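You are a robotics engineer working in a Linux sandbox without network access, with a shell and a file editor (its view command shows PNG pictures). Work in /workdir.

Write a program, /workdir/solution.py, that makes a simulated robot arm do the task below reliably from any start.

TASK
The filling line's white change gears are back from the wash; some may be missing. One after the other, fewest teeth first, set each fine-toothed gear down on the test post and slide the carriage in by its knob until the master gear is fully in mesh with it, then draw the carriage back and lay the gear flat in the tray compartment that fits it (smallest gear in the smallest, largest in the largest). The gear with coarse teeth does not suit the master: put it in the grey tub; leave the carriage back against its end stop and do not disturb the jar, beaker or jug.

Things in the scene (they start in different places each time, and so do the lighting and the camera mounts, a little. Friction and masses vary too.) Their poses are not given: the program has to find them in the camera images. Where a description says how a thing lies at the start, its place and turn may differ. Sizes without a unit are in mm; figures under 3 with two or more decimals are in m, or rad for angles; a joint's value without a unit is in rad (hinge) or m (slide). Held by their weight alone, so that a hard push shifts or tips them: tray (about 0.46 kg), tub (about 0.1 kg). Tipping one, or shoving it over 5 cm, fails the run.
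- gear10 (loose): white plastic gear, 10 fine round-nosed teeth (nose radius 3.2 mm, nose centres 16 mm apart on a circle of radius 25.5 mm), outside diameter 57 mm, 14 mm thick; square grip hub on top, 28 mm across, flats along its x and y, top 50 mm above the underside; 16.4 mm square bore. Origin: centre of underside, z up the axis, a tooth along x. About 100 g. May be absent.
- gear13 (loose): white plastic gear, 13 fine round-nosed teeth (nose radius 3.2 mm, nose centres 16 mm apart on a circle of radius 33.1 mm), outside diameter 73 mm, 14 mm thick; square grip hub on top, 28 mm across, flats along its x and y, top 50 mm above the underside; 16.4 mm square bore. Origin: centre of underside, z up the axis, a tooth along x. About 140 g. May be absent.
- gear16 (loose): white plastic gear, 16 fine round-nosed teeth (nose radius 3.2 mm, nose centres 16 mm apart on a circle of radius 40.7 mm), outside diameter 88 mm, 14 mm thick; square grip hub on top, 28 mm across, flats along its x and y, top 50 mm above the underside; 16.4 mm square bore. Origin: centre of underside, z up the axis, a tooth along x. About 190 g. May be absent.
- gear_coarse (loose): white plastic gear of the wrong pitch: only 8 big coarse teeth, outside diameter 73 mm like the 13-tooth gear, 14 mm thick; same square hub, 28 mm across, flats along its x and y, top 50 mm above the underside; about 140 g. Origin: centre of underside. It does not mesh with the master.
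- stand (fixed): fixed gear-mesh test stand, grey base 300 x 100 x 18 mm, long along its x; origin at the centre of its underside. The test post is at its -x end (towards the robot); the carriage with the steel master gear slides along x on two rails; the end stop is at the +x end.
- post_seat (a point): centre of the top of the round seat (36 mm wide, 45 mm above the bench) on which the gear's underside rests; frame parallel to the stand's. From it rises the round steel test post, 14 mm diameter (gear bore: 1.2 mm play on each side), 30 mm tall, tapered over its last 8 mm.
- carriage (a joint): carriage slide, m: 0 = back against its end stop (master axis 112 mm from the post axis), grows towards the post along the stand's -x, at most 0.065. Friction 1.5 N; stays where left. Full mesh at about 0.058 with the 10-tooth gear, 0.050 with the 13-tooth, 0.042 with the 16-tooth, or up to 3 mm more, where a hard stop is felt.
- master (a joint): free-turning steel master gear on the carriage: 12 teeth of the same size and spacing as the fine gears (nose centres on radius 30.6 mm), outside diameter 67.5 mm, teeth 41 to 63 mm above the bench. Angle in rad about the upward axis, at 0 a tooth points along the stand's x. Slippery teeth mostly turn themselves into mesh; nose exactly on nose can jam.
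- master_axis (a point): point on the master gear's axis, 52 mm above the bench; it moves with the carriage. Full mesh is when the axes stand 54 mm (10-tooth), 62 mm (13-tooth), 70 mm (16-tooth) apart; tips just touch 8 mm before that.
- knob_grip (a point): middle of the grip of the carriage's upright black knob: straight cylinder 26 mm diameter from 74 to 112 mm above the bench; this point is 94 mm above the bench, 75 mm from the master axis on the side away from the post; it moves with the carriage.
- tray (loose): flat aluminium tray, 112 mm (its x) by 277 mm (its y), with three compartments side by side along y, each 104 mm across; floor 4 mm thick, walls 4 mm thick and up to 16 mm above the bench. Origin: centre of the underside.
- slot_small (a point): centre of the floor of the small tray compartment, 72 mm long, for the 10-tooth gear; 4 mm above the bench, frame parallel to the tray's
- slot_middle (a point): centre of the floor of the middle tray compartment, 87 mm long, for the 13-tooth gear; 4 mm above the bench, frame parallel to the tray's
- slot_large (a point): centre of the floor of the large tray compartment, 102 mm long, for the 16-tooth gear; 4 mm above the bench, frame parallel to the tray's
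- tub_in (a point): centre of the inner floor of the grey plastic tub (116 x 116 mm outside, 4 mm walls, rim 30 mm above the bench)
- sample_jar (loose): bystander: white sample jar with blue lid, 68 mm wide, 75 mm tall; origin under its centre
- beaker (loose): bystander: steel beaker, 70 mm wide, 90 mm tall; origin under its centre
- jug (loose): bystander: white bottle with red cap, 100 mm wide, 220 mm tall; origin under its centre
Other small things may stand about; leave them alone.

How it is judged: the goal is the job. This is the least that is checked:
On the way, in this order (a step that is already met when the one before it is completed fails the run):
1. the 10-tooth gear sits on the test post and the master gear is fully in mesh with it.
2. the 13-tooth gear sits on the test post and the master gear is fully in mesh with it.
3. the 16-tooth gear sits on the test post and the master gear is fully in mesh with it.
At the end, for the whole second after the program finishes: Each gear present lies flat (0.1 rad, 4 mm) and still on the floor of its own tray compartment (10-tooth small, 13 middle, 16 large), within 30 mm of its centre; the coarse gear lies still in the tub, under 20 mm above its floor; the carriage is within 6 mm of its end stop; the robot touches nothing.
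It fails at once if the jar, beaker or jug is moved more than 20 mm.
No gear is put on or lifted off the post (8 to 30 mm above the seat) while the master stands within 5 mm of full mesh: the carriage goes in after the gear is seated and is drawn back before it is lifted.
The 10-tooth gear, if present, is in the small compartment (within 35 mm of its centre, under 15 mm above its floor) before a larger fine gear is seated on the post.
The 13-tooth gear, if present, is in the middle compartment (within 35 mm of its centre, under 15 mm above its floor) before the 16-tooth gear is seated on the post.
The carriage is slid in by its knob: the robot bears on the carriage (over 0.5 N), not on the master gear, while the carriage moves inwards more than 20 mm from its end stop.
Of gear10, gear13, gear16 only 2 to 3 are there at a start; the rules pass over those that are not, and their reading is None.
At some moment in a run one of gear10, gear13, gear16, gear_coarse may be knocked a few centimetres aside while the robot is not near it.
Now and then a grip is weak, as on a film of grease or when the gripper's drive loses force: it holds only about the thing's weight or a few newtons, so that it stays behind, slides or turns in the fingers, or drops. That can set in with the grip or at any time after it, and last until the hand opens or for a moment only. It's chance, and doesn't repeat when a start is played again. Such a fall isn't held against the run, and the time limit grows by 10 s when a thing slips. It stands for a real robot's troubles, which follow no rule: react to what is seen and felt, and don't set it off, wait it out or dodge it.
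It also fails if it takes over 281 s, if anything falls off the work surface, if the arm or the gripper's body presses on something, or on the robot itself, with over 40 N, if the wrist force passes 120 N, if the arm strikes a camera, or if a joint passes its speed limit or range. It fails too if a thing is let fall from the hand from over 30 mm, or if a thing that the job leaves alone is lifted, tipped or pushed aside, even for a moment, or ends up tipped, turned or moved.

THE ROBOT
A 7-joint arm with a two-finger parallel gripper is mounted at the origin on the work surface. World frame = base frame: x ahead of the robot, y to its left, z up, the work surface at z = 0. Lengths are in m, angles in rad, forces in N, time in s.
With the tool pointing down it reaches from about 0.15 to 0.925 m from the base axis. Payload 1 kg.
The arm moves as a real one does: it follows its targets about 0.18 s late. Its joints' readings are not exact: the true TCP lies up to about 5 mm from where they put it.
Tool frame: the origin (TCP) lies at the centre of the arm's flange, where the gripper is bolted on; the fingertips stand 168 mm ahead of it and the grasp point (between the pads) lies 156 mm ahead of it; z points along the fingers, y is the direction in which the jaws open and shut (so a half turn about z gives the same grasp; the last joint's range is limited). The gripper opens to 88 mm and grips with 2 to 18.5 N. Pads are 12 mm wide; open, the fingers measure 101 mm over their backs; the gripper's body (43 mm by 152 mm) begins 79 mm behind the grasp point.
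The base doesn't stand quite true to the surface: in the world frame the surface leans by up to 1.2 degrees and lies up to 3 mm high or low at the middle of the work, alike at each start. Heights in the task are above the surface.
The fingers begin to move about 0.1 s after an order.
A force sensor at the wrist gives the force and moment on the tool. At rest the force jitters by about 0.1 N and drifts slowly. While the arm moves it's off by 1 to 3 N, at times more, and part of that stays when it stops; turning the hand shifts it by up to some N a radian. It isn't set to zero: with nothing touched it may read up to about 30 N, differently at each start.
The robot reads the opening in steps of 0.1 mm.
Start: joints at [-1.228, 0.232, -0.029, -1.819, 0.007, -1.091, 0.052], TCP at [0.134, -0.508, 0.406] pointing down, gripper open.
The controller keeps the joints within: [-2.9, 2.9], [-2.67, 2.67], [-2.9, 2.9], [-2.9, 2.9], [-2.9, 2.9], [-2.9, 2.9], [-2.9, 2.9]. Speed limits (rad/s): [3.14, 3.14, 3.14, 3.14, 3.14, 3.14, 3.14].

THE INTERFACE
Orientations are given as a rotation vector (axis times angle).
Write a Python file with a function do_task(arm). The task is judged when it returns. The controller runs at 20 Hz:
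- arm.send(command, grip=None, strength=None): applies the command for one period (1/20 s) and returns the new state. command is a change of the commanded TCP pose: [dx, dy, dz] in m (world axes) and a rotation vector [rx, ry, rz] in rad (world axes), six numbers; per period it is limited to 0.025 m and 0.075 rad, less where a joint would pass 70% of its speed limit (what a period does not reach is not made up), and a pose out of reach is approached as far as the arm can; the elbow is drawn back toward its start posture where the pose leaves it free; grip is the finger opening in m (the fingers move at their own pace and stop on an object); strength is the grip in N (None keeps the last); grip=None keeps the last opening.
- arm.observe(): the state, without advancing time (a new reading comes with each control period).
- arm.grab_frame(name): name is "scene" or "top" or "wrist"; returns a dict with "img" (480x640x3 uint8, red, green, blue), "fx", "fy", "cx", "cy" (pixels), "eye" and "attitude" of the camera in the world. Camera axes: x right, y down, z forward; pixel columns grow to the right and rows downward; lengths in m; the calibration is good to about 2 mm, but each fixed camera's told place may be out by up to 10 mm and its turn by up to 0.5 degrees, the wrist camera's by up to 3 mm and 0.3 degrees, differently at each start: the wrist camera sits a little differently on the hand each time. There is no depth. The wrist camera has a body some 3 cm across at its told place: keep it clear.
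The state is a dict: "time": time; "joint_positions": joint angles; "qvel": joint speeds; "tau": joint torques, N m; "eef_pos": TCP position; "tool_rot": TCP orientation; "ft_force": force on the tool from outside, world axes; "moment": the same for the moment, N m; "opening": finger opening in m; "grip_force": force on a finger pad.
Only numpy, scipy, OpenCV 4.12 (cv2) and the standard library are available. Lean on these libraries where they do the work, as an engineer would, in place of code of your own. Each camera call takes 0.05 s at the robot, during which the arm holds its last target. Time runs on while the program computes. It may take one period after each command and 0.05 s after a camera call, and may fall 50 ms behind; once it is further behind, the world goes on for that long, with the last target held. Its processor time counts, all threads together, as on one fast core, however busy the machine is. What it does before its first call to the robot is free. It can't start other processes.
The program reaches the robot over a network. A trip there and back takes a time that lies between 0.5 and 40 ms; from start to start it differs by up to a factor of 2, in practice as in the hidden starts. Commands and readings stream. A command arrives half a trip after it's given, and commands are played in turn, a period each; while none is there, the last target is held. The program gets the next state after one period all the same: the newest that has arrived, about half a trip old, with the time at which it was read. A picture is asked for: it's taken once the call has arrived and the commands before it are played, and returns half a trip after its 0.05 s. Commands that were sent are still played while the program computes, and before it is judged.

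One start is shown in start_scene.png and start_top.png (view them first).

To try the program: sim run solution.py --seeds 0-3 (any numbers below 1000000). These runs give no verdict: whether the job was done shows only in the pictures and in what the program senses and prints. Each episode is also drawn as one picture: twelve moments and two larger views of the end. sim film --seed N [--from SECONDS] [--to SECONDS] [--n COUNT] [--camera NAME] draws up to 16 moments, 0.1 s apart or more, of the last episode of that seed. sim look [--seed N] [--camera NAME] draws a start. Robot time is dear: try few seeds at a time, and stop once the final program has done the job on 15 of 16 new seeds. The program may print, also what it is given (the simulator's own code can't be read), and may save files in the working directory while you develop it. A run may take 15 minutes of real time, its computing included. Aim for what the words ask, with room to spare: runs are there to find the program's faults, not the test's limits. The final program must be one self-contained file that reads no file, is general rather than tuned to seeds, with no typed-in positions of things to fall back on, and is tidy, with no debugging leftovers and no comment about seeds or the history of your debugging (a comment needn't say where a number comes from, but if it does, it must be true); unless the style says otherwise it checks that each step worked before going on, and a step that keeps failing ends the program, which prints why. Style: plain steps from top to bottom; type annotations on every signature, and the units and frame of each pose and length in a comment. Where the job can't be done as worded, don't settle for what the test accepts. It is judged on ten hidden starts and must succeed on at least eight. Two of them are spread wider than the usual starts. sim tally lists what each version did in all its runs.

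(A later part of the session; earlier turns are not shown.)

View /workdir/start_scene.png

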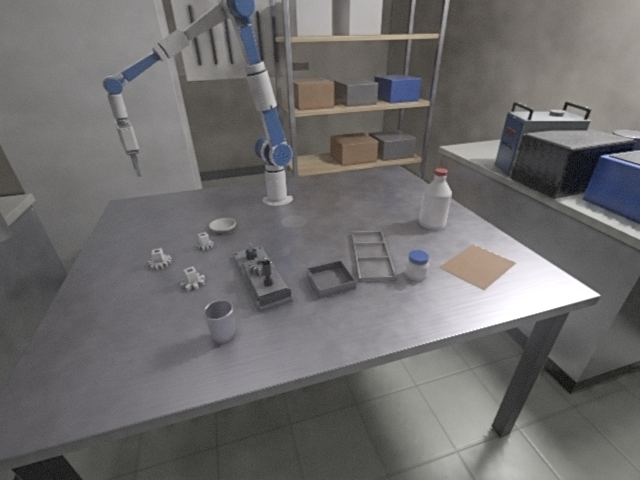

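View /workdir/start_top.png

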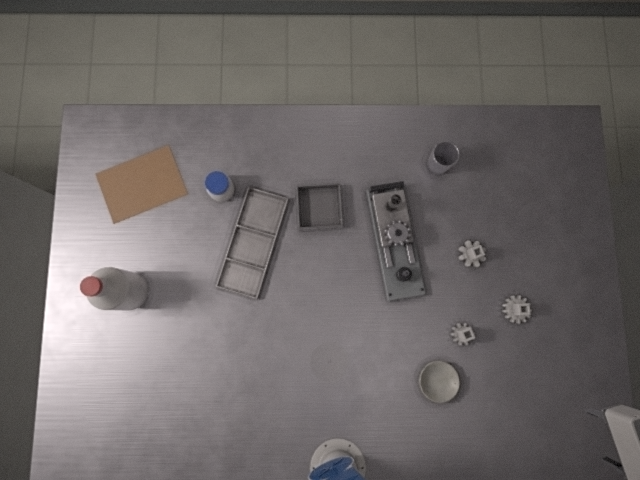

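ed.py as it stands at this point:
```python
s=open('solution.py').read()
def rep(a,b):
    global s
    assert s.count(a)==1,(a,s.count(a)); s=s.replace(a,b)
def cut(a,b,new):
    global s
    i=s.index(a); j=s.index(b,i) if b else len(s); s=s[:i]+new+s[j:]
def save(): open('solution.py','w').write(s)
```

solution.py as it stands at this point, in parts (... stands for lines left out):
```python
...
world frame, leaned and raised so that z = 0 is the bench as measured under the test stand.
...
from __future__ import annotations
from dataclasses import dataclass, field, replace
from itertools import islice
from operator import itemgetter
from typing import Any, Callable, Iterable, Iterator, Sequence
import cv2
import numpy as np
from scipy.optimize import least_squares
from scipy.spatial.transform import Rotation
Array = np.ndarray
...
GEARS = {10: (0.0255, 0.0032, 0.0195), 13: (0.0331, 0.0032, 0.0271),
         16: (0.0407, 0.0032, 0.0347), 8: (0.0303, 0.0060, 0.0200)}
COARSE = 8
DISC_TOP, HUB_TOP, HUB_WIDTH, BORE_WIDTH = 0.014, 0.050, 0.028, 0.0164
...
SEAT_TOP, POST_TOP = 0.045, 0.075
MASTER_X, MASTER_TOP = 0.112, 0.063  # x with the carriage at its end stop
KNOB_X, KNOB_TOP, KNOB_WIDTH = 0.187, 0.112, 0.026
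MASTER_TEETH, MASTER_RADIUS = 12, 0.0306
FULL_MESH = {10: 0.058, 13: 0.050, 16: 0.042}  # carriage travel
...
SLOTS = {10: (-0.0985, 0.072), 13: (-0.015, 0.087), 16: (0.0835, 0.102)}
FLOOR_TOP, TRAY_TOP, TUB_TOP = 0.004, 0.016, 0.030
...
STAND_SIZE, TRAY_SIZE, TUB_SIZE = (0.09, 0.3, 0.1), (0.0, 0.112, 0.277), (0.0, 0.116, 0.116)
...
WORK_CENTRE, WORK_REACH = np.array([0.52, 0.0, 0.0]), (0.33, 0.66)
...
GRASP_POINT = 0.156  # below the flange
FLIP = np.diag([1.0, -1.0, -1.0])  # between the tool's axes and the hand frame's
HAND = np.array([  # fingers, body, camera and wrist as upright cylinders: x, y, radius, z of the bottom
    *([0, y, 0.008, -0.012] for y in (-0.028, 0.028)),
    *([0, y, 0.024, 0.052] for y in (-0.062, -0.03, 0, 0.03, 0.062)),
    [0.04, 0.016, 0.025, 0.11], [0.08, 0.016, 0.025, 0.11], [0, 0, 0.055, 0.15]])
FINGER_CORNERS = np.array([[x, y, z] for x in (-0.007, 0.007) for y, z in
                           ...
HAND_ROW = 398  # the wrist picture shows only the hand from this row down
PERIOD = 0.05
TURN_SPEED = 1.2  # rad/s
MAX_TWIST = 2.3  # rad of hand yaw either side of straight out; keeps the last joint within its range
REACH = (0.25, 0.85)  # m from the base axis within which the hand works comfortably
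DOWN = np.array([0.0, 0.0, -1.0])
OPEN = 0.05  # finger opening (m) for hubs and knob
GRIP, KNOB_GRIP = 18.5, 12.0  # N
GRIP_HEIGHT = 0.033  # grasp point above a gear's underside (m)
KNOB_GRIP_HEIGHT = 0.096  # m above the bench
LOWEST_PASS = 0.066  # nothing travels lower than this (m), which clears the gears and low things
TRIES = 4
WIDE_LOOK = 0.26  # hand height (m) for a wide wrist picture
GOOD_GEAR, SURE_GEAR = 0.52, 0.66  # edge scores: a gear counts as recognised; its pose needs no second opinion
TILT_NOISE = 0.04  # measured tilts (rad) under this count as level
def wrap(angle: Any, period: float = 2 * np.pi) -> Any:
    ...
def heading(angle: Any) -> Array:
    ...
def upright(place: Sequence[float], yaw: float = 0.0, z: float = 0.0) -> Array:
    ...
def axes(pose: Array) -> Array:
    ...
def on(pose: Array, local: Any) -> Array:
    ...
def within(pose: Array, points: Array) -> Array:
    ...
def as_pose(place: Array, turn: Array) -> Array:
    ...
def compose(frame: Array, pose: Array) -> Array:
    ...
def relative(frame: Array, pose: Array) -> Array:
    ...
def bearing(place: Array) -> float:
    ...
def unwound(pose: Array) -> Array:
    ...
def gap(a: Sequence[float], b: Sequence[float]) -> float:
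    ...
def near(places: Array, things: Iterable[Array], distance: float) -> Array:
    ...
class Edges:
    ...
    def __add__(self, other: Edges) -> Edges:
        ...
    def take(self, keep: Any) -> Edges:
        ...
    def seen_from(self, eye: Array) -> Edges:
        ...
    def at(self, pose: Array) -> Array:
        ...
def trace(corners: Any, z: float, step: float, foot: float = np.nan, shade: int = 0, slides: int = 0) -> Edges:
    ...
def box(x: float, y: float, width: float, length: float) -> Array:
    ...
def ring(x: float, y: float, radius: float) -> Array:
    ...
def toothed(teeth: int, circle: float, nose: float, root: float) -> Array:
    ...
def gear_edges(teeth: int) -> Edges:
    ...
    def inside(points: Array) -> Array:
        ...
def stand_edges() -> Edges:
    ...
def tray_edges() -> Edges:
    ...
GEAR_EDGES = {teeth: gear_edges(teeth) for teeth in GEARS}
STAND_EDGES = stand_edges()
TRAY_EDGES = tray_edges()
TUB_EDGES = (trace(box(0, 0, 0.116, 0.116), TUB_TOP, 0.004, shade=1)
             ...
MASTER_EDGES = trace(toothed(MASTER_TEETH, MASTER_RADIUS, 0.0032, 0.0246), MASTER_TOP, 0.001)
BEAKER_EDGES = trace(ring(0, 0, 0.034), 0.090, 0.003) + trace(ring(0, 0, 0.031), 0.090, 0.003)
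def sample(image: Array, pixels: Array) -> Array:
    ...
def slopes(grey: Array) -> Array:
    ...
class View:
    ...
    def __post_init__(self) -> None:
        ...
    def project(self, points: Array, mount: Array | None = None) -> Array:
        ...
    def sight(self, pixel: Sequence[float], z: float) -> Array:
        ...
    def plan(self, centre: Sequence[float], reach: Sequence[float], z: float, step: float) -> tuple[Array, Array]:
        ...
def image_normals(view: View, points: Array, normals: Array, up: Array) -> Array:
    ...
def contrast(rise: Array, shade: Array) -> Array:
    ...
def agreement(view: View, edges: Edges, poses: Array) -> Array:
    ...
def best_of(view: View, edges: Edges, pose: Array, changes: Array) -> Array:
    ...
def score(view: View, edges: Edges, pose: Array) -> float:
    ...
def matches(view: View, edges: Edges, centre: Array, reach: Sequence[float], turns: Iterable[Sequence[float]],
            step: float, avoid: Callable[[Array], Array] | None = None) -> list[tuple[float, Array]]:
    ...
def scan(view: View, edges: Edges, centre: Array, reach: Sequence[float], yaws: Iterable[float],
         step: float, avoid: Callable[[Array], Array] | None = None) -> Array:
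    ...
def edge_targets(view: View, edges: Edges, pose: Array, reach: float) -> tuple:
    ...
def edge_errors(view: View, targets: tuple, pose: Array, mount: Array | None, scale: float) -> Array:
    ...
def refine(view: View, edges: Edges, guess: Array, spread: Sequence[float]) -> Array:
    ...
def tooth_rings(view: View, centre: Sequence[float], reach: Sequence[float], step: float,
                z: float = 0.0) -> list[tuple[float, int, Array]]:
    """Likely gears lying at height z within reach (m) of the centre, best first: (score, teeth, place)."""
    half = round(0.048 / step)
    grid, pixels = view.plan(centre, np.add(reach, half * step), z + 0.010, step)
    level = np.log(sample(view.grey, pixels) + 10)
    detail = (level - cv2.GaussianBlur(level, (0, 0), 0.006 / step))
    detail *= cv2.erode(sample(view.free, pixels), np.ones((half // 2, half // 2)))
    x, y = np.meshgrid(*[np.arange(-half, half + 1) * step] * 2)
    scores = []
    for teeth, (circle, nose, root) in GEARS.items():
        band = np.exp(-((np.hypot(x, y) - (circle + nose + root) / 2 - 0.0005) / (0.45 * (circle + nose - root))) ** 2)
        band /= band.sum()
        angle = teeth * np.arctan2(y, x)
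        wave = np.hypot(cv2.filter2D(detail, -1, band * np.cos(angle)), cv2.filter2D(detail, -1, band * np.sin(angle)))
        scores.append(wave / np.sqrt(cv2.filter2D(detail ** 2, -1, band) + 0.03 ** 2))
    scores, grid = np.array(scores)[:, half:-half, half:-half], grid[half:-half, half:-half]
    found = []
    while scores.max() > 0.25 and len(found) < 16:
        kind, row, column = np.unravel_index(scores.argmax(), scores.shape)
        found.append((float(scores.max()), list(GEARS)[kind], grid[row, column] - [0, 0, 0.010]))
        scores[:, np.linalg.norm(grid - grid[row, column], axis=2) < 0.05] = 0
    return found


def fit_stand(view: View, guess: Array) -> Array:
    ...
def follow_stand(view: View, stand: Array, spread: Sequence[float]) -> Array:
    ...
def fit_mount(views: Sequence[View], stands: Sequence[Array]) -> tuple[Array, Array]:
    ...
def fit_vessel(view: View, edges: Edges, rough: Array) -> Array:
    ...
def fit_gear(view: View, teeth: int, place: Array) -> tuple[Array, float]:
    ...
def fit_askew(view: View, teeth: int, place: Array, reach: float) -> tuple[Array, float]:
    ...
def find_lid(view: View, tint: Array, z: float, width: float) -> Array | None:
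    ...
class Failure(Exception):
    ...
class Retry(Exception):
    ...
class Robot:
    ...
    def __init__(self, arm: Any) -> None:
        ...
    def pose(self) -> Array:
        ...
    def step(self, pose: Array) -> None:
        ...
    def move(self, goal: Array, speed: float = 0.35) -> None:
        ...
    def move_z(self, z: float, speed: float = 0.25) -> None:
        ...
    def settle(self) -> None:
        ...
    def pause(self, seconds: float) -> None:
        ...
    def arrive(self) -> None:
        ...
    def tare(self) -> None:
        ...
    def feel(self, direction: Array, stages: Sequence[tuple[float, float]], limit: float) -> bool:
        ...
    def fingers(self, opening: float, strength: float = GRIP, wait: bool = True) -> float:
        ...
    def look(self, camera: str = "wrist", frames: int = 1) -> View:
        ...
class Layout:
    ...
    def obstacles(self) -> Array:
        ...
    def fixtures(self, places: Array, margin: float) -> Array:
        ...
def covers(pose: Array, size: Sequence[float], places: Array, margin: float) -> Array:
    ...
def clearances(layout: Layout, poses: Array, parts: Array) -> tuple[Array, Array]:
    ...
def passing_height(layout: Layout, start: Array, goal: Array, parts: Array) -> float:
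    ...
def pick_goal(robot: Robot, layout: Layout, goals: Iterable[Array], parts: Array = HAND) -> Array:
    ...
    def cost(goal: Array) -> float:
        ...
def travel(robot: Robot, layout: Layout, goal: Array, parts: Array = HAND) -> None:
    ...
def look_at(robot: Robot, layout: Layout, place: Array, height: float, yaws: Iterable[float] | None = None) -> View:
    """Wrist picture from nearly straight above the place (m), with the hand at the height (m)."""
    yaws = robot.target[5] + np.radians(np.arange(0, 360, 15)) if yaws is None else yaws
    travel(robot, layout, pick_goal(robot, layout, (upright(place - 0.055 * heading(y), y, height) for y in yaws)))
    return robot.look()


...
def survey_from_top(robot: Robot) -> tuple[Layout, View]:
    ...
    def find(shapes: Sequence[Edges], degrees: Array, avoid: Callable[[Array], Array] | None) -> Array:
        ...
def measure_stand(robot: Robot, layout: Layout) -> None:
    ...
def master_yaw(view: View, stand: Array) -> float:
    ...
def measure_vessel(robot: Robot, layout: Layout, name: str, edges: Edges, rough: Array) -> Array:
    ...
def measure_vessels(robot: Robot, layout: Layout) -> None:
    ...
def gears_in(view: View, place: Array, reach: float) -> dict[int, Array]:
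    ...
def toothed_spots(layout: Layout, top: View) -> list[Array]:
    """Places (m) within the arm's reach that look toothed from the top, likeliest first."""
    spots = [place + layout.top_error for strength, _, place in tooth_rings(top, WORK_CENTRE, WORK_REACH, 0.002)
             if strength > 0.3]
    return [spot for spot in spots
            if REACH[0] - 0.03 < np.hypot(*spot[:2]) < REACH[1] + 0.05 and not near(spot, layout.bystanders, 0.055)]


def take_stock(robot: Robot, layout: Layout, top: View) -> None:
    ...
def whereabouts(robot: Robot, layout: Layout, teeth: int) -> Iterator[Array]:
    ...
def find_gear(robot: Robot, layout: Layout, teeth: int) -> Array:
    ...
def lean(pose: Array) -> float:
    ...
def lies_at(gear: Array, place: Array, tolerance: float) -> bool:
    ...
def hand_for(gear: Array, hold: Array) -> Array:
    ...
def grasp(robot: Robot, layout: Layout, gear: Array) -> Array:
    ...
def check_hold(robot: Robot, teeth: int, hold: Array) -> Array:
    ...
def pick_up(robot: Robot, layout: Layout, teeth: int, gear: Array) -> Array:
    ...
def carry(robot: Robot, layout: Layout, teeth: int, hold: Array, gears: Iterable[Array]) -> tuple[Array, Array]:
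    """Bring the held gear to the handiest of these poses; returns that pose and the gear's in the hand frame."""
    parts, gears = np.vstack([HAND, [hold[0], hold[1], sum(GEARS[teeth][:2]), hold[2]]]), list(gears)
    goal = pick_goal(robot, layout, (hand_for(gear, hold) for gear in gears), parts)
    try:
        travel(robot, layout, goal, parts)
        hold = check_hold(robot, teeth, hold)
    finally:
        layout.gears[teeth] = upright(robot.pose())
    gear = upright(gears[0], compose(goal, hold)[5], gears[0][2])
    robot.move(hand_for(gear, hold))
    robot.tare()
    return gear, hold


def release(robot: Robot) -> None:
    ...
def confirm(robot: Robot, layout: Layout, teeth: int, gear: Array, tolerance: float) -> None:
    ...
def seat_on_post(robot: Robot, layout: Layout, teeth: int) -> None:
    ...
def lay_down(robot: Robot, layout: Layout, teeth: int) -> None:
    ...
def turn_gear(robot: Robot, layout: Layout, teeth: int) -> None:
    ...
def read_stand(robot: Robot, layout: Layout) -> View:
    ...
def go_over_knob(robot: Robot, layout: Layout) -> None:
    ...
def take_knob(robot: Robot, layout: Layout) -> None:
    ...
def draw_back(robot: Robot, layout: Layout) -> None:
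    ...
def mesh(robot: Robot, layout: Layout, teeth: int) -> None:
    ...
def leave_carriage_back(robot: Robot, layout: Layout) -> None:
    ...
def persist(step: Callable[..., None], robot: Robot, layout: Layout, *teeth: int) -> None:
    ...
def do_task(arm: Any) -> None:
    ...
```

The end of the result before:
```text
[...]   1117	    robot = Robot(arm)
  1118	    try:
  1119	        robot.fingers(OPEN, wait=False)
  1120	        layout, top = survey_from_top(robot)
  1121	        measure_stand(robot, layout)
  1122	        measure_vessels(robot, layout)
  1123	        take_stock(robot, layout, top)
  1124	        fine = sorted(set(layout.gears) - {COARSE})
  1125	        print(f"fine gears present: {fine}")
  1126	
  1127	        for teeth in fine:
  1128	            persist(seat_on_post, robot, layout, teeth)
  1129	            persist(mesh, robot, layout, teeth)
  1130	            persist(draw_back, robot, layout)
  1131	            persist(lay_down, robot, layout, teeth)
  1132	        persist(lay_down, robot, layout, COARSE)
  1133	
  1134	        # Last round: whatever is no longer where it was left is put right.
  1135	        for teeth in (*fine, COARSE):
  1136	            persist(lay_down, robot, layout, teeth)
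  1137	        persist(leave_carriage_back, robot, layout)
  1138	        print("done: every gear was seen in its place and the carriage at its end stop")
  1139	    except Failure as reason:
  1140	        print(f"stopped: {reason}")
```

```bash
cd /workdir; python3 - <<'E'
from ed import *
rep('''    travel(robot, layout, pick_goal(robot, layout, (upright(place - 0.055 * heading(y), y, height) for y in yaws)))
    return robot.look()''','''    goal = pick_goal(robot, layout, (upright(place - 0.055 * heading(yaw), yaw, height) for yaw in yaws))
    goal[2] = max(height, passing_height(layout, goal, goal, HAND))
    travel(robot, layout, goal)
    return robot.look()''')
rep('with the hand at the height (m)."""','with the hand at the height (m) or over obstacles."""')
rep('len(found) < 16','len(found) < 30')
rep('''             if strength > 0.3]''','''             if strength > 0.28]''')
rep('''    finally:
        layout.gears[teeth] = upright(robot.pose())
''','''    finally:  # should the gear have fallen, the search for it starts here
        here = robot.pose()
        layout.gears[teeth] = upright(here, z=SEAT_TOP if covers(layout.stand, STAND_SIZE, here[:3], 0.03) else 0.0)
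''')
save()
E
sed -n 261,570p solution.py
```

```bash
cd /workdir; sed -n 571,870p solution.py
```

```text
GEAR_EDGES = {teeth: gear_edges(teeth) for teeth in GEARS}
STAND_EDGES = stand_edges()
TRAY_EDGES = tray_edges()
TUB_EDGES = (trace(box(0, 0, 0.116, 0.116), TUB_TOP, 0.004, shade=1)
             + trace(box(0, 0, 0.108, 0.108)[::-1], TUB_TOP, 0.004, shade=1))
MASTER_EDGES = trace(toothed(MASTER_TEETH, MASTER_RADIUS, 0.0032, 0.0246), MASTER_TOP, 0.001)
BEAKER_EDGES = trace(ring(0, 0, 0.034), 0.090, 0.003) + trace(ring(0, 0, 0.031), 0.090, 0.003)


# ---------------------------------------------------------------- vision

def sample(image: Array, pixels: Array) -> Array:
    """The image at an array of pixel positions; zero outside it."""
    flat = pixels.reshape(-1, pixels.shape[-2], 2).astype(np.float32)
    return cv2.remap(image, flat, None, cv2.INTER_LINEAR).reshape(pixels.shape[:-1] + image.shape[2:])


def slopes(grey: Array) -> Array:
    """Brightness gradient in grey levels per pixel, as two channels."""
    smooth = cv2.GaussianBlur(grey, (0, 0), 0.7)
    return np.dstack([cv2.Sobel(smooth, cv2.CV_32F, 1, 0), cv2.Sobel(smooth, cv2.CV_32F, 0, 1)]) / 8


@dataclass
class View:
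    """A picture with its camera's place (m) and axes in the bench frame."""
    colour: Array
    focal: Array  # px
    centre: Array  # px
    eye: Array
    turn: Array
    free: Array = field(default_factory=lambda: np.ones((480, 640), np.float32))  # 0 behind the hand

    def __post_init__(self) -> None:
        self.grey = self.colour.mean(2, dtype=np.float32)
        self.slope = slopes(self.grey) * self.free[..., None]

    def project(self, points: Array, mount: Array | None = None) -> Array:
        """Pixels of points (m); mount shifts (m) and turns (rad) the camera in its own frame."""
        local = (points - self.eye) @ self.turn
        if mount is not None:
            local = (local - mount[:3]) @ Rotation.from_rotvec(mount[3:]).as_matrix()
        return local[..., :2] / local[..., 2:] * self.focal + self.centre

    def sight(self, pixel: Sequence[float], z: float) -> Array:
        """The point (m) at height z that is seen at the pixel."""
        ray = self.turn @ np.r_[(pixel - self.centre) / self.focal, 1]
        return self.eye + ray * (z - self.eye[2]) / ray[2]

    def plan(self, centre: Sequence[float], reach: Sequence[float], z: float, step: float) -> tuple[Array, Array]:
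        """A grid (m; columns along x, rows along y) on the plane at height z, and its pixels."""
        x, y = (c + step * np.arange(-round(r / step), round(r / step) + 1) for c, r in zip(centre, reach))
        grid = np.dstack([*np.meshgrid(x, y), np.full((len(y), len(x)), z)])
        return grid, self.project(grid)


def image_normals(view: View, points: Array, normals: Array, up: Array) -> Array:
    """Unit normals in the picture of edges with these points (m), normals and up axis."""
    along = view.project(points + 1e-4 * np.cross(up, normals)) - view.project(points)
    return along[..., ::-1] * [-1, 1] / np.linalg.norm(along, axis=-1, keepdims=True)


def contrast(rise: Array, shade: Array) -> Array:
    """Strength of edges from their outward gradient; the unexpected way round counts less."""
    return abs(rise) * np.where(rise * shade > 0, 0.5, 1.0)


def agreement(view: View, edges: Edges, poses: Array) -> Array:
    """For each of some neighbouring poses, how well (0 to 1) the edges lie on those of the picture."""
    seen = edges.seen_from(within(poses.mean(0), view.eye))
    turns = axes(poses).transpose(0, 2, 1)
    points = seen.points @ turns + poses[:, None, :3]
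    if poses.shape[1] > 6:
        points -= seen.slides[:, None] * poses[:, None, 6:7] * turns[:, None, 0]
    pixels = view.project(points)
    slope = sample(view.slope, pixels)
    rise = np.sum(slope * image_normals(view, points, seen.normals @ turns, turns[:, None, 2]), -1)
    size = np.linalg.norm(slope, axis=-1) + 1e-6
    fit = contrast(rise, seen.shade) / (size + 2.0) * (rise / size) ** 4
    return fit.sum(1) / np.maximum(sample(view.free, pixels).sum(1), 0.5 * len(seen.points))


def best_of(view: View, edges: Edges, pose: Array, changes: Array) -> Array:
    """The pose plus whichever row of changes fits the picture best."""
    return pose + changes[np.argmax(agreement(view, edges, pose + changes))]


def score(view: View, edges: Edges, pose: Array) -> float:
    """How well (0 to 1) the edges lie on those of the picture at the pose."""
    return float(agreement(view, edges, pose[None])[0])


def matches(view: View, edges: Edges, centre: Array, reach: Sequence[float], turns: Iterable[Sequence[float]],
            step: float, avoid: Callable[[Array], Array] | None = None) -> list[tuple[float, Array]]:
    """For each turn (two tilts and yaw), the fit and pose at which the edge directions correlate best.

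    The poses are level with the centre and within reach of it, on a grid of this step (all m).
    """
    z = centre[2] + float(np.median(edges.points[:, 2]))
    half = int((np.linalg.norm(edges.points[:, :2], axis=1).max() + 0.015) / step)
    grid, pixels = view.plan(centre, np.add(reach, half * step), z, step)
    slope = slopes(sample(view.grey, pixels)) @ np.array([1, 1j], np.complex64)
    valid = cv2.erode(sample(view.free, pixels), np.ones((7, 7)))
    doubled = valid * slope ** 2 / (abs(slope) ** 2 + 16)
    directions = np.dstack([doubled.real, doubled.imag]).astype(np.float32)
    places = grid[half:-half, half:-half]
    allowed = None if avoid is None else np.uint8(~avoid(places))
    found = []
    for turn in turns:
        pose = np.r_[centre, turn]
        seen = edges.seen_from(within(pose, view.eye))
        points, normals = seen.at(pose), seen.normals @ axes(pose).T
        points = view.eye + (points - view.eye) * ((z - view.eye[2]) / (points[:, 2:] - view.eye[2]))
        cells = np.clip(np.rint((points[:, :2] - pose[:2]) / step).astype(int) + half, 0, 2 * half)
        angle = np.arctan2(normals[:, 1], normals[:, 0])
        template = np.zeros((2 * half + 1, 2 * half + 1, 2), np.float32)
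        np.add.at(template, (cells[:, 1], cells[:, 0]), heading(2 * angle)[:, :2] / len(angle))
        _, fit, _, (column, row) = cv2.minMaxLoc(cv2.matchTemplate(directions, template, cv2.TM_CCORR), allowed)
        found.append((fit, np.r_[places[row, column, :2], pose[2:]]))
    return found


def scan(view: View, edges: Edges, centre: Array, reach: Sequence[float], yaws: Iterable[float],
         step: float, avoid: Callable[[Array], Array] | None = None) -> Array:
    """Best upright pose at one of the yaws, level with the centre and within reach of it (m)."""
    return max(matches(view, edges, centre, reach, ((0, 0, yaw) for yaw in yaws), step, avoid), key=itemgetter(0))[1]


def edge_targets(view: View, edges: Edges, pose: Array, reach: float) -> tuple:
    """The edges in sight, with the nearest picture edge (px) within reach, its normal and weight."""
    seen = edges.seen_from(within(pose, view.eye))
    points, turn = seen.at(pose), axes(pose)
    pixels = view.project(points)
    normals = image_normals(view, points, seen.normals @ turn.T, turn[:, 2])
    offsets = np.arange(-reach, reach + 0.01, 0.25)
    slope = sample(view.slope, pixels[:, None] + offsets[:, None] * normals[:, None])
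    rise = np.sum(slope * normals[:, None], -1)
    strength = contrast(rise, seen.shade[:, None]) * rise ** 2 / (np.sum(slope ** 2, -1) + 1e-6)
    strength = cv2.GaussianBlur(strength, (7, 1), 1.5)
    peaks = np.zeros_like(strength)
    peaks[:, 1:-1] = (strength[:, 1:-1] > strength[:, :-2]) & (strength[:, 1:-1] >= strength[:, 2:])
    peaks *= strength
    pick = np.argmax(peaks * np.exp(-(offsets / reach) ** 2), 1)
    peak = peaks[np.arange(len(pick)), pick]
    return seen, pixels + offsets[pick, None] * normals, normals, peak / (peak + 4.0)


def edge_errors(view: View, targets: tuple, pose: Array, mount: Array | None, scale: float) -> Array:
    """Distances (px) of the edges from their targets, softened beyond the scale (px)."""
    seen, pixels, normals, weight = targets
    errors = np.sum((view.project(seen.at(pose), mount) - pixels) * normals, 1)
    return weight * scale * np.arctan(errors / scale)


def refine(view: View, edges: Edges, guess: Array, spread: Sequence[float]) -> Array:
    """Pose that lays the edges on those of the picture, within about the spread of the guess."""
    pose = guess
    for reach in (4.0, 2.5, 1.5):
        targets = edge_targets(view, edges, pose, reach)
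        pose = least_squares(lambda x: np.r_[edge_errors(view, targets, x, None, reach / 2), (x - guess) / spread],
                             pose, x_scale=spread, max_nfev=6).x
    return pose


def tooth_rings(view: View, centre: Sequence[float], reach: Sequence[float], step: float,
                z: float = 0.0) -> list[tuple[float, int, Array]]:
    """Likely gears lying at height z within reach (m) of the centre, best first: (score, teeth, place)."""
    half = round(0.048 / step)
    grid, pixels = view.plan(centre, np.add(reach, half * step), z + 0.010, step)
    level = np.log(sample(view.grey, pixels) + 10)
    detail = (level - cv2.GaussianBlur(level, (0, 0), 0.006 / step))
    detail *= cv2.erode(sample(view.free, pixels), np.ones((half // 2, half // 2)))
    x, y = np.meshgrid(*[np.arange(-half, half + 1) * step] * 2)
    scores = []
    for teeth, (circle, nose, root) in GEARS.items():
        band = np.exp(-((np.hypot(x, y) - (circle + nose + root) / 2 - 0.0005) / (0.45 * (circle + nose - root))) ** 2)
        band /= band.sum()
        angle = teeth * np.arctan2(y, x)
        wave = np.hypot(cv2.filter2D(detail, -1, band * np.cos(angle)), cv2.filter2D(detail, -1, band * np.sin(angle)))
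        scores.append(wave / np.sqrt(cv2.filter2D(detail ** 2, -1, band) + 0.03 ** 2))
    scores, grid = np.array(scores)[:, half:-half, half:-half], grid[half:-half, half:-half]
    found = []
    while scores.max() > 0.25 and len(found) < 30:
        kind, row, column = np.unravel_index(scores.argmax(), scores.shape)
        found.append((float(scores.max()), list(GEARS)[kind], grid[row, column] - [0, 0, 0.010]))
        scores[:, np.linalg.norm(grid - grid[row, column], axis=2) < 0.05] = 0
    return found


def fit_stand(view: View, guess: Array) -> Array:
    """Pose of the stand and, seventh, the carriage's travel (m), from a wrist picture."""
    fixed = STAND_EDGES.take(STAND_EDGES.slides == 0)
    yaws = guess[5] + np.radians(np.arange(-4, 4.1, 2))
    trials = [scan(view, fixed, guess[:3] + [0, 0, rise], (0.045, 0.045), yaws, 0.0015) for rise in (-0.008, 0, 0.008)]
    trials = [refine(view, fixed, pose, [0.003, 0.003, 0.005, 0.003, 0.003, 0.03]) for pose in trials]
    pose = max(trials, key=lambda trial: score(view, fixed, trial))
    return follow_stand(view, np.r_[pose, 0.0], [0.003, 0.003, 0.005, 0.01, 0.01, 0.02, 0.002])


def follow_stand(view: View, stand: Array, spread: Sequence[float]) -> Array:
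    """The stand's pose made exact, with the carriage's travel (m) found anew."""
    travels = np.outer(np.arange(-0.003, 0.068, 0.0005), [0, 0, 0, 0, 0, 0, 1])
    moving = STAND_EDGES.take(STAND_EDGES.slides == 1)
    return refine(view, STAND_EDGES, best_of(view, moving, np.r_[stand[:6], 0.0], travels), spread)


def fit_mount(views: Sequence[View], stands: Sequence[Array]) -> tuple[Array, Array]:
    """The one stand pose and wrist camera correction that explain pictures taken at several yaws."""
    targets = [edge_targets(view, STAND_EDGES, stand, 1.5) for view, stand in zip(views, stands)]
    spread = np.array([0.002] * 3 + [0.003] * 3) / 3
    x = np.r_[np.mean(stands, 0), np.zeros(6)]
    for scale in (20.0, 1.0):
        x = least_squares(lambda x: np.concatenate([x[7:] / spread] + [
            edge_errors(view, target, x[:7], x[7:], scale) for view, target in zip(views, targets)]),
            x, x_scale=0.002, max_nfev=15).x
    return x[:7], x[7:]


def fit_vessel(view: View, edges: Edges, rough: Array) -> Array:
    """Pose of the tray or tub near the rough one; shifts are tried because one side of a wall resembles the other."""
    yaws = rough[5] + np.radians(np.r_[-9:10, 171:190])
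    pose = scan(view, edges, rough[:3], (0.05, 0.05), yaws, 0.0015)
    steps = np.arange(-0.005, 0.0051, 0.001)
    shifts = np.array([upright((x, y)) for x in steps for y in steps])
    trials = [refine(view, edges, best_of(view, edges, upright(pose, pose[5], z), shifts),
                     [0.003, 0.003, 0.002, 0.002, 0.002, 0.02]) for z in (-0.008, -0.004, 0.0, 0.004)]
    return max(trials, key=lambda trial: score(view, edges, trial))


def fit_gear(view: View, teeth: int, place: Array) -> tuple[Array, float]:
    """Pose and score of a gear that lies flat within a few mm of the place (m)."""
    edges = GEAR_EDGES[teeth]
    yaws = np.arange(0, 2 * np.pi / np.gcd(teeth, 4), np.radians(4))
    pose = refine(view, edges, scan(view, edges, place, (0.006, 0.006), yaws, 0.001),
                  [0.003, 0.003, 0.002, 0.02, 0.02, 0.05])
    return pose, score(view, edges, pose)


def fit_askew(view: View, teeth: int, place: Array, reach: float) -> tuple[Array, float]:
    """Pose and score of a gear within reach (m) of the place that may lie tilted or on top of something."""
    edges, pitch = GEAR_EDGES[teeth], 2 * np.pi / teeth
    rim = edges.take(edges.points[:, 2] == DISC_TOP)
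    tilts = [(0.0, 0.0)] + [angle * heading(2 * np.pi * k / count)[:2]
                            for angle, count in ((0.3, 6), (0.6, 12)) for k in range(count)]
    turns = [(*tilt, pitch * k / 5) for tilt in tilts for k in range(5)]
    trials = []
    for z in (0.005, 0.025, 0.045, 0.07):
        found = matches(view, rim, np.r_[place[:2], z], (reach, reach), turns, 0.0015)
        trials += [pose for _, pose in sorted(found, key=itemgetter(0))[-3:]]
    spread, hub_turns = [0.005, 0.005, 0.01, 0.15, 0.15, 0.1], np.outer(np.arange(teeth), [0, 0, 0, 0, 0, pitch])
    poses = []
    for pose in trials:
        pose = max(refine(view, rim, pose, spread) + hub_turns, key=lambda p: score(view, edges, p))
        poses.append(refine(view, edges, refine(view, edges, pose, spread), spread))
    return max(((pose, score(view, edges, pose)) for pose in poses), key=itemgetter(1))


def find_lid(view: View, tint: Array, z: float, width: float) -> Array | None:
    """Place (m) of the lid at height z that fills a square of this width (m) with the tint, if there is one."""
    grid, pixels = view.plan(WORK_CENTRE, np.add(WORK_REACH, (0.0, 0.2)), z, 0.002)
    _, best, _, (column, row) = cv2.minMaxLoc(cv2.blur(sample(tint, pixels), (round(width / 0.002),) * 2))
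    return grid[row, column] if best > 14 else None


# ---------------------------------------------------------------- the robot

class Failure(Exception):
    """The job cannot go on."""


class Retry(Exception):
    """A step did not work and may be tried again."""


class Robot:
    """Moves the hand frame: origin at the grasp point, z up the fingers, x towards the wrist camera."""

    def __init__(self, arm: Any) -> None:
        self.arm = arm
        self.state = arm.observe()
        self.bench = np.zeros(6)  # pose of the bench frame in the world frame
        self.mount = np.zeros(6)  # correction of the wrist camera's pose in its own frame (m, rad)
        self.target = self.pose()
        self.carrying = False
        self.no_load = self.state["ft_force"]
        self.idle = self.rested = 0  # periods without a command to move, and without movement

    def pose(self) -> Array:
        """The hand's measured pose."""
        tool = Rotation.from_rotvec(self.state["tool_rot"]).as_matrix()
        return unwound(relative(self.bench, as_pose(self.state["eef_pos"] + GRASP_POINT * tool[:, 2], tool @ FLIP)))

    def step(self, pose: Array) -> None:
        """Command the pose for one period."""
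        old, new = (compose(self.bench, p) for p in (self.target, pose))
        shift = on(new, [0, 0, GRASP_POINT]) - on(old, [0, 0, GRASP_POINT])
        command = np.r_[shift, Rotation.from_matrix(axes(new) @ axes(old).T).as_rotvec()]
        before = self.pose()
        self.state, self.target = self.arm.send(command), pose
        self.idle = 0 if np.abs(command).max() > 1e-7 else self.idle + 1
        still = self.idle > 4 and np.all(abs(self.pose() - before) < [0.0002] * 3 + [0.001] * 3)
        self.rested = self.rested + 1 if still else 0
        if self.carrying and self.state["opening"] < HUB_WIDTH - 0.005:
            self.carrying = False
            raise Retry("the gear slipped out of the fingers")

    def move(self, goal: Array, speed: float = 0.35) -> None:
        """Go straight to the goal at no more than the speed (m/s), starting and stopping smoothly."""
        start, change = self.target, goal - self.target
        periods = max(np.linalg.norm(change[:3]) / speed, np.linalg.norm(change[3:]) / TURN_SPEED) / PERIOD
```

```text
        if periods < 0.02:
            return
        pace = np.convolve(np.ones(int(periods) + 1), np.hanning(8)[1:-1])
        for share in np.cumsum(pace) / pace.sum():
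            self.step(start + share * change)

    def move_z(self, z: float, speed: float = 0.25) -> None:
        """Go straight up or down to the height (m) at the speed (m/s)."""
        self.move(np.r_[self.target[:2], z, self.target[3:]], speed)

    def settle(self) -> None:
        """Wait for the arm to stand still."""
        for _ in range(30):
            if self.rested >= 2:
                break
            self.step(self.target)

    def pause(self, seconds: float) -> None:
        """Hold the target for a while."""
        for _ in range(round(seconds / PERIOD)):
            self.step(self.target)

    def arrive(self) -> None:
        """Stand still at the target in free air, making up what the controller's limits left out."""
        goal = self.target
        for _ in range(3):
            self.settle()
            if np.all(abs(self.pose() - goal) < [0.003] * 3 + [0.015] * 3):
                return
            self.target = self.pose()
            self.move(goal, 0.15)
        raise Failure("the arm cannot reach where it has to go")

    def tare(self) -> None:
        """Stand still in free air and take the force sensor's reading as zero."""
        self.settle()
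        self.no_load = self.state["ft_force"]

    def feel(self, direction: Array, stages: Sequence[tuple[float, float]], limit: float) -> bool:
        """Move along the unit direction until the limit (N) pushes back; True if it did.

        Each stage is (distance from the start in m, speed in m/s).
        """
        start, way = self.target, [0.0]
        for distance, speed in stages:
            if distance > way[-1]:
                way += list(np.linspace(way[-1], distance, int((distance - way[-1]) / (speed * PERIOD)) + 2)[1:])
        for gone in way[1:] + way[-1:] * 5:
            self.step(start + np.r_[direction * gone, 0, 0, 0])
            if (self.no_load - self.state["ft_force"]) @ axes(self.bench) @ direction > limit:
                lead = (self.target - self.pose())[:3] @ direction
                self.step(self.target - np.r_[direction * lead, 0, 0, 0])
                return True
        return False

    def fingers(self, opening: float, strength: float = GRIP, wait: bool = True) -> float:
        """Send the fingers to the opening (m) with the strength (N); returns the opening at which they stop."""
        self.carrying = False
        self.state = self.arm.send(np.zeros(6), opening, strength)
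        readings = []
        while wait and len(readings) < 40 and (len(readings) < 6 or np.ptp(readings[-3:]) > 0.00025):
            self.step(self.target)
            readings.append(self.state["opening"])
        return self.state["opening"]

    def look(self, camera: str = "wrist", frames: int = 1) -> View:
        """The mean of some pictures from the camera, taken with the arm at rest."""
        self.settle()
        shots = [self.arm.grab_frame(camera) for _ in range(frames)]
        shot, colour = shots[-1], np.mean([s["img"] for s in shots], 0, dtype=np.float32)
        eye = within(self.bench, shot["eye"])
        turn = axes(self.bench).T @ Rotation.from_rotvec(shot["attitude"]).as_matrix()
        lens = np.array([shot["fx"], shot["fy"]]), np.array([shot["cx"], shot["cy"]])
        if camera != "wrist":
            return View(colour, *lens, eye, turn)
        view = View(colour, *lens, eye + turn @ self.mount[:3], turn @ Rotation.from_rotvec(self.mount[3:]).as_matrix())
        for side in (-1, 1):
            corners = (FINGER_CORNERS + [0, self.state["opening"] / 2, 0]) * [1, side, 1]
            cv2.fillConvexPoly(view.free, cv2.convexHull(np.int32(view.project(on(self.pose(), corners)))), 0)
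        view.free[HAND_ROW:] = 0
        view.slope *= view.free[..., None]
        return view


# ---------------------------------------------------------------- the layout and moving through it

@dataclass
class Layout:
    """What is known of the bench."""
    park: Array  # hand pose that leaves the top camera a clear view
    stand: Array  # pose at the foot of the post, then the carriage's travel (m)
    tray: Array
    tub: Array
    bystanders: list[Array]  # upright cylinders: x, y, radius, top (m)
    top_error: Array = field(default_factory=lambda: np.zeros(3))  # add to places seen from the top (m)
    gears: dict[int, Array] = field(default_factory=dict)  # tooth count -> pose where last seen or left
    master_yaw: float = 0.0  # direction of one of the master gear's teeth

    def obstacles(self) -> Array:
        """Everything that stands tall, as upright cylinders: x, y, radius, top (m)."""
        travel = self.stand[6]
        parts = [(0.0, 0.008, POST_TOP), (MASTER_X - travel, 0.034, 0.066), (KNOB_X - travel, 0.014, KNOB_TOP)]
        return np.array([np.r_[on(self.stand, [x, 0, 0])[:2], radius, top] for x, radius, top in parts]
                        + self.bystanders)

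    def fixtures(self, places: Array, margin: float) -> Array:
        """Which places (m) lie on the stand, tray or tub or within the margin (m) of them."""
        return (covers(self.stand, STAND_SIZE, places, margin) | covers(self.tray, TRAY_SIZE, places, margin)
                | covers(self.tub, TUB_SIZE, places, margin))


def covers(pose: Array, size: Sequence[float], places: Array, margin: float) -> Array:
    """Which places lie within the margin of a thing's footprint: centre along x, width, length (all m)."""
    local = within(pose, places)
    return (abs(local[..., 0] - size[0]) < size[1] / 2 + margin) & (abs(local[..., 1]) < size[2] / 2 + margin)


def clearances(layout: Layout, poses: Array, parts: Array) -> tuple[Array, Array]:
    """Per hand pose, hand part and obstacle: the gap sideways, and the hand's height to pass over it (m)."""
    obstacles = layout.obstacles()
    offsets = parts[:, [0, 1, 3]] @ axes(poses).transpose(0, 2, 1)
    apart = np.linalg.norm((poses[:, None, :2] + offsets[..., :2])[:, :, None] - obstacles[:, :2], axis=-1)
    return apart - parts[:, 2:3] - obstacles[:, 2], obstacles[:, 3] - offsets[..., 2:]


def passing_height(layout: Layout, start: Array, goal: Array, parts: Array) -> float:
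    """Lowest safe height (m) of the hand on the straight way from start to goal."""
    sideways, over = clearances(layout, np.linspace(start, goal, 60), parts)
    return max(LOWEST_PASS - parts[:, 3].min(), np.max(over + 0.012, where=sideways < 0.015, initial=0.0))


def pick_goal(robot: Robot, layout: Layout, goals: Iterable[Array], parts: Array = HAND) -> Array:
    """Of equally useful hand poses, the one with room around it, a low way there and little turning."""
    def cost(goal: Array) -> float:
        sideways, over = clearances(layout, goal[None], HAND)
        crowding = np.sum(np.maximum(0.03 - sideways, 0) ** 2, where=over + 0.01 > goal[2])
        twist = max(abs(goal[5] - bearing(goal)) - MAX_TWIST, 0.0)
        stretch = max(abs(np.hypot(*goal[:2]) - np.mean(REACH)) - np.ptp(REACH) / 2, 0.0)
        return (100 * twist + 1000 * stretch + 5000 * crowding + 20 * passing_height(layout, robot.target, goal, parts)
                + abs(goal[5] - robot.target[5]))

    return min(map(unwound, goals), key=cost)


def travel(robot: Robot, layout: Layout, goal: Array, parts: Array = HAND) -> None:
    """Go to the goal over whatever stands in the way: up, across, and down."""
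    height = passing_height(layout, robot.target, goal, parts)
    robot.move_z(max(robot.target[2], height))
    robot.move(np.r_[goal[:2], max(goal[2], height), goal[3:]])
    robot.move(goal, 0.25)
    robot.arrive()


def look_at(robot: Robot, layout: Layout, place: Array, height: float, yaws: Iterable[float] | None = None) -> View:
    """Wrist picture from nearly straight above the place (m), with the hand at the height (m) or over obstacles."""
    yaws = robot.target[5] + np.radians(np.arange(0, 360, 15)) if yaws is None else yaws
    goal = pick_goal(robot, layout, (upright(place - 0.055 * heading(yaw), yaw, height) for yaw in yaws))
    goal[2] = max(height, passing_height(layout, goal, goal, HAND))
    travel(robot, layout, goal)
    return robot.look()


# ---------------------------------------------------------------- finding things

def survey_from_top(robot: Robot) -> tuple[Layout, View]:
    """Rough poses of the stand, tray, tub and bystanders from the top camera."""
    view = robot.look("top", 3)

    def find(shapes: Sequence[Edges], degrees: Array, avoid: Callable[[Array], Array] | None) -> Array:
        turns = [(0, 0, yaw) for yaw in np.radians(degrees)]
        _, pose, edges = max(((*match, edges) for edges in shapes
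                              for match in matches(view, edges, WORK_CENTRE, WORK_REACH, turns, 0.003, avoid)),
                             key=itemgetter(0))
        return scan(view, edges, pose[:3], (0.012, 0.012), pose[5] + np.radians(np.arange(-3, 4)), 0.002)

    stands = [replace(STAND_EDGES, points=STAND_EDGES.at(np.r_[np.zeros(6), travel])) for travel in (0.003, 0.015, 0.027)]
    stand = find(stands, np.arange(-60, 61, 2), None)
    tray = find([TRAY_EDGES], np.arange(0, 360, 3), lambda p: covers(stand, STAND_SIZE, p, 0.04))
    tub = find([TUB_EDGES], np.arange(0, 90, 5),
               lambda p: covers(stand, STAND_SIZE, p, 0.04) | covers(tray, TRAY_SIZE, p, 0.04))
    layout = Layout(robot.pose(), np.r_[stand, 0.0], tray, tub, [])
    red, green, blue = cv2.split(view.colour)
    jug = find_lid(view, red - green - 1.5 * abs(green - blue), 0.215, 0.03)
    jar = find_lid(view, blue - np.maximum(red, green), 0.072, 0.05)
    if jug is not None:
        layout.bystanders.append(np.r_[jug[:2], 0.05, 0.22])
    if jar is not None:
        layout.bystanders.append(np.r_[jar[:2], 0.035, 0.075])
    rims: list[Array] = []
    for _ in range(2):  # something else that is round may match the beaker's rim first
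        rims.append(scan(view, BEAKER_EDGES, WORK_CENTRE, np.add(WORK_REACH, 0.05), [0.0], 0.002,
                         lambda p: layout.fixtures(p, 0.02) | near(p, layout.bystanders + rims, 0.05)))
    beaker = max(rims, key=lambda rim: score(view, BEAKER_EDGES, rim))
    if score(view, BEAKER_EDGES, beaker) > 0.55:
        layout.bystanders.append(np.r_[beaker[:2], 0.035, 0.09])
    return layout, view


def measure_stand(robot: Robot, layout: Layout) -> None:
    """Fit the stand and the wrist camera's mount to three views, and lay the bench frame under the stand."""
    rough, views, stands = layout.stand[:6], [], []
    for turn, height in ((-np.pi / 2, 0.15), (0.0, 0.20), (np.pi / 2, 0.15)):
        guess = stands[-1][:6] if stands else rough
        view = look_at(robot, layout, on(guess, [0.09, 0, 0]), height, [guess[5] + turn])
        stand = fit_stand(view, guess)
        if score(view, STAND_EDGES, stand) > 0.45:
            views.append(view)
            stands.append(stand)
    if len(views) < 2:
        raise Failure("the stand does not show clearly in the wrist camera")
    stand, robot.mount = fit_mount(views, stands)
    robot.bench = np.r_[stand[:3] - axes(stand * [0, 0, 0, 1, 1, 0, 0]) @ [*stand[:2], 0], stand[3:5], 0]
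    robot.target = relative(robot.bench, robot.target)
    layout.stand = np.r_[upright(stand, stand[5]), stand[6]]
    layout.top_error = layout.stand[:3] - rough[:3]
    for thing in (layout.tray, layout.tub, *layout.bystanders):
        thing[:2] += layout.top_error[:2]
    layout.master_yaw = master_yaw(robot.look(), layout.stand)


def master_yaw(view: View, stand: Array) -> float:
    """Direction (rad) of one of the master gear's teeth."""
    turns = np.outer(np.linspace(0, 2 * np.pi / MASTER_TEETH, 30, endpoint=False), [0, 0, 0, 0, 0, 1])
    return best_of(view, MASTER_EDGES, upright(on(stand, [MASTER_X - stand[6], 0, 0])), turns)[5]


def measure_vessel(robot: Robot, layout: Layout, name: str, edges: Edges, rough: Array) -> Array:
    """Exact pose of the tray or tub."""
    for height, yaws in ((0.20, rough[5] + np.array([0, np.pi])), (0.26, None)):
        view = look_at(robot, layout, rough[:3], height, yaws)
        pose = fit_vessel(view, edges, rough)
        if score(view, edges, pose) > 0.45:
            return pose
    raise Failure(f"the {name} does not show clearly in the wrist camera")


def measure_vessels(robot: Robot, layout: Layout) -> None:
    """Bring the poses of the tray and the tub up to date."""
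    layout.tray = measure_vessel(robot, layout, "tray", TRAY_EDGES, layout.tray)
    layout.tub = measure_vessel(robot, layout, "tub", TUB_EDGES, layout.tub)


def gears_in(view: View, place: Array, reach: float) -> dict[int, Array]:
    """Poses, by tooth count, of the gears that lie level with the place and within reach of it (m)."""
    found = {}
    for strength, teeth, centre in tooth_rings(view, place, (reach, reach), 0.001, place[2])[:8]:
        if teeth not in found and strength > 0.3:
            pose, fit = fit_gear(view, teeth, centre)
            if fit > GOOD_GEAR:
                found[teeth] = pose
    return found


def toothed_spots(layout: Layout, top: View) -> list[Array]:
    """Places (m) within the arm's reach that look toothed from the top, likeliest first."""
    spots = [place + layout.top_error for strength, _, place in tooth_rings(top, WORK_CENTRE, WORK_REACH, 0.002)
             if strength > 0.28]
    return [spot for spot in spots
            if REACH[0] - 0.03 < np.hypot(*spot[:2]) < REACH[1] + 0.05 and not near(spot, layout.bystanders, 0.055)]


def take_stock(robot: Robot, layout: Layout, top: View) -> None:
    """Look closely at everything that seems toothed from the top, and note the gears.

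    A gear counts as missing only after a second top picture, since one may be knocked aside meanwhile.
    """
    visited: list[Array] = []
    for second_round in (False, True):
        if len(layout.gears) == len(GEARS):
            break
        if second_round:
            travel(robot, layout, layout.park)
            top = robot.look("top", 3)
        spots = (spot for spot in toothed_spots(layout, top)
                 if len(layout.gears) < len(GEARS) and not layout.fixtures(spot, 0.015)
                 and not near(spot, layout.gears.values(), 0.05) and not near(spot, visited, 0.025))
        for spot in islice(spots, 6):
            layout.gears |= gears_in(look_at(robot, layout, spot, 0.13), spot, 0.11)
            visited.append(spot)
    if COARSE not in layout.gears or len(layout.gears) < 3:
        raise Failure(f"too few gears found: only those with {sorted(layout.gears)} teeth")


def whereabouts(robot: Robot, layout: Layout, teeth: int) -> Iterator[Array]:
    """Places (m) where the gear may be, searching ever farther from where it was last."""
    last = layout.gears[teeth][:3]
    yield last
    below = last * [1, 1, 0]
    view = look_at(robot, layout, below, WIDE_LOOK)
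    if teeth in (seen := gears_in(view, below, 0.2)):
        yield seen[teeth][:3]
    yield fit_askew(view, teeth, below, 0.13)[0][:3]
    travel(robot, layout, layout.park)
    others = [pose for count, pose in layout.gears.items() if count != teeth]
    spots = [spot for spot in toothed_spots(layout, robot.look("top", 3)) if not near(spot, others, 0.03)]
    yield from spots[:4]


def find_gear(robot: Robot, layout: Layout, teeth: int) -> Array:
    """Pose of the gear, from a close look straight down on it."""
```

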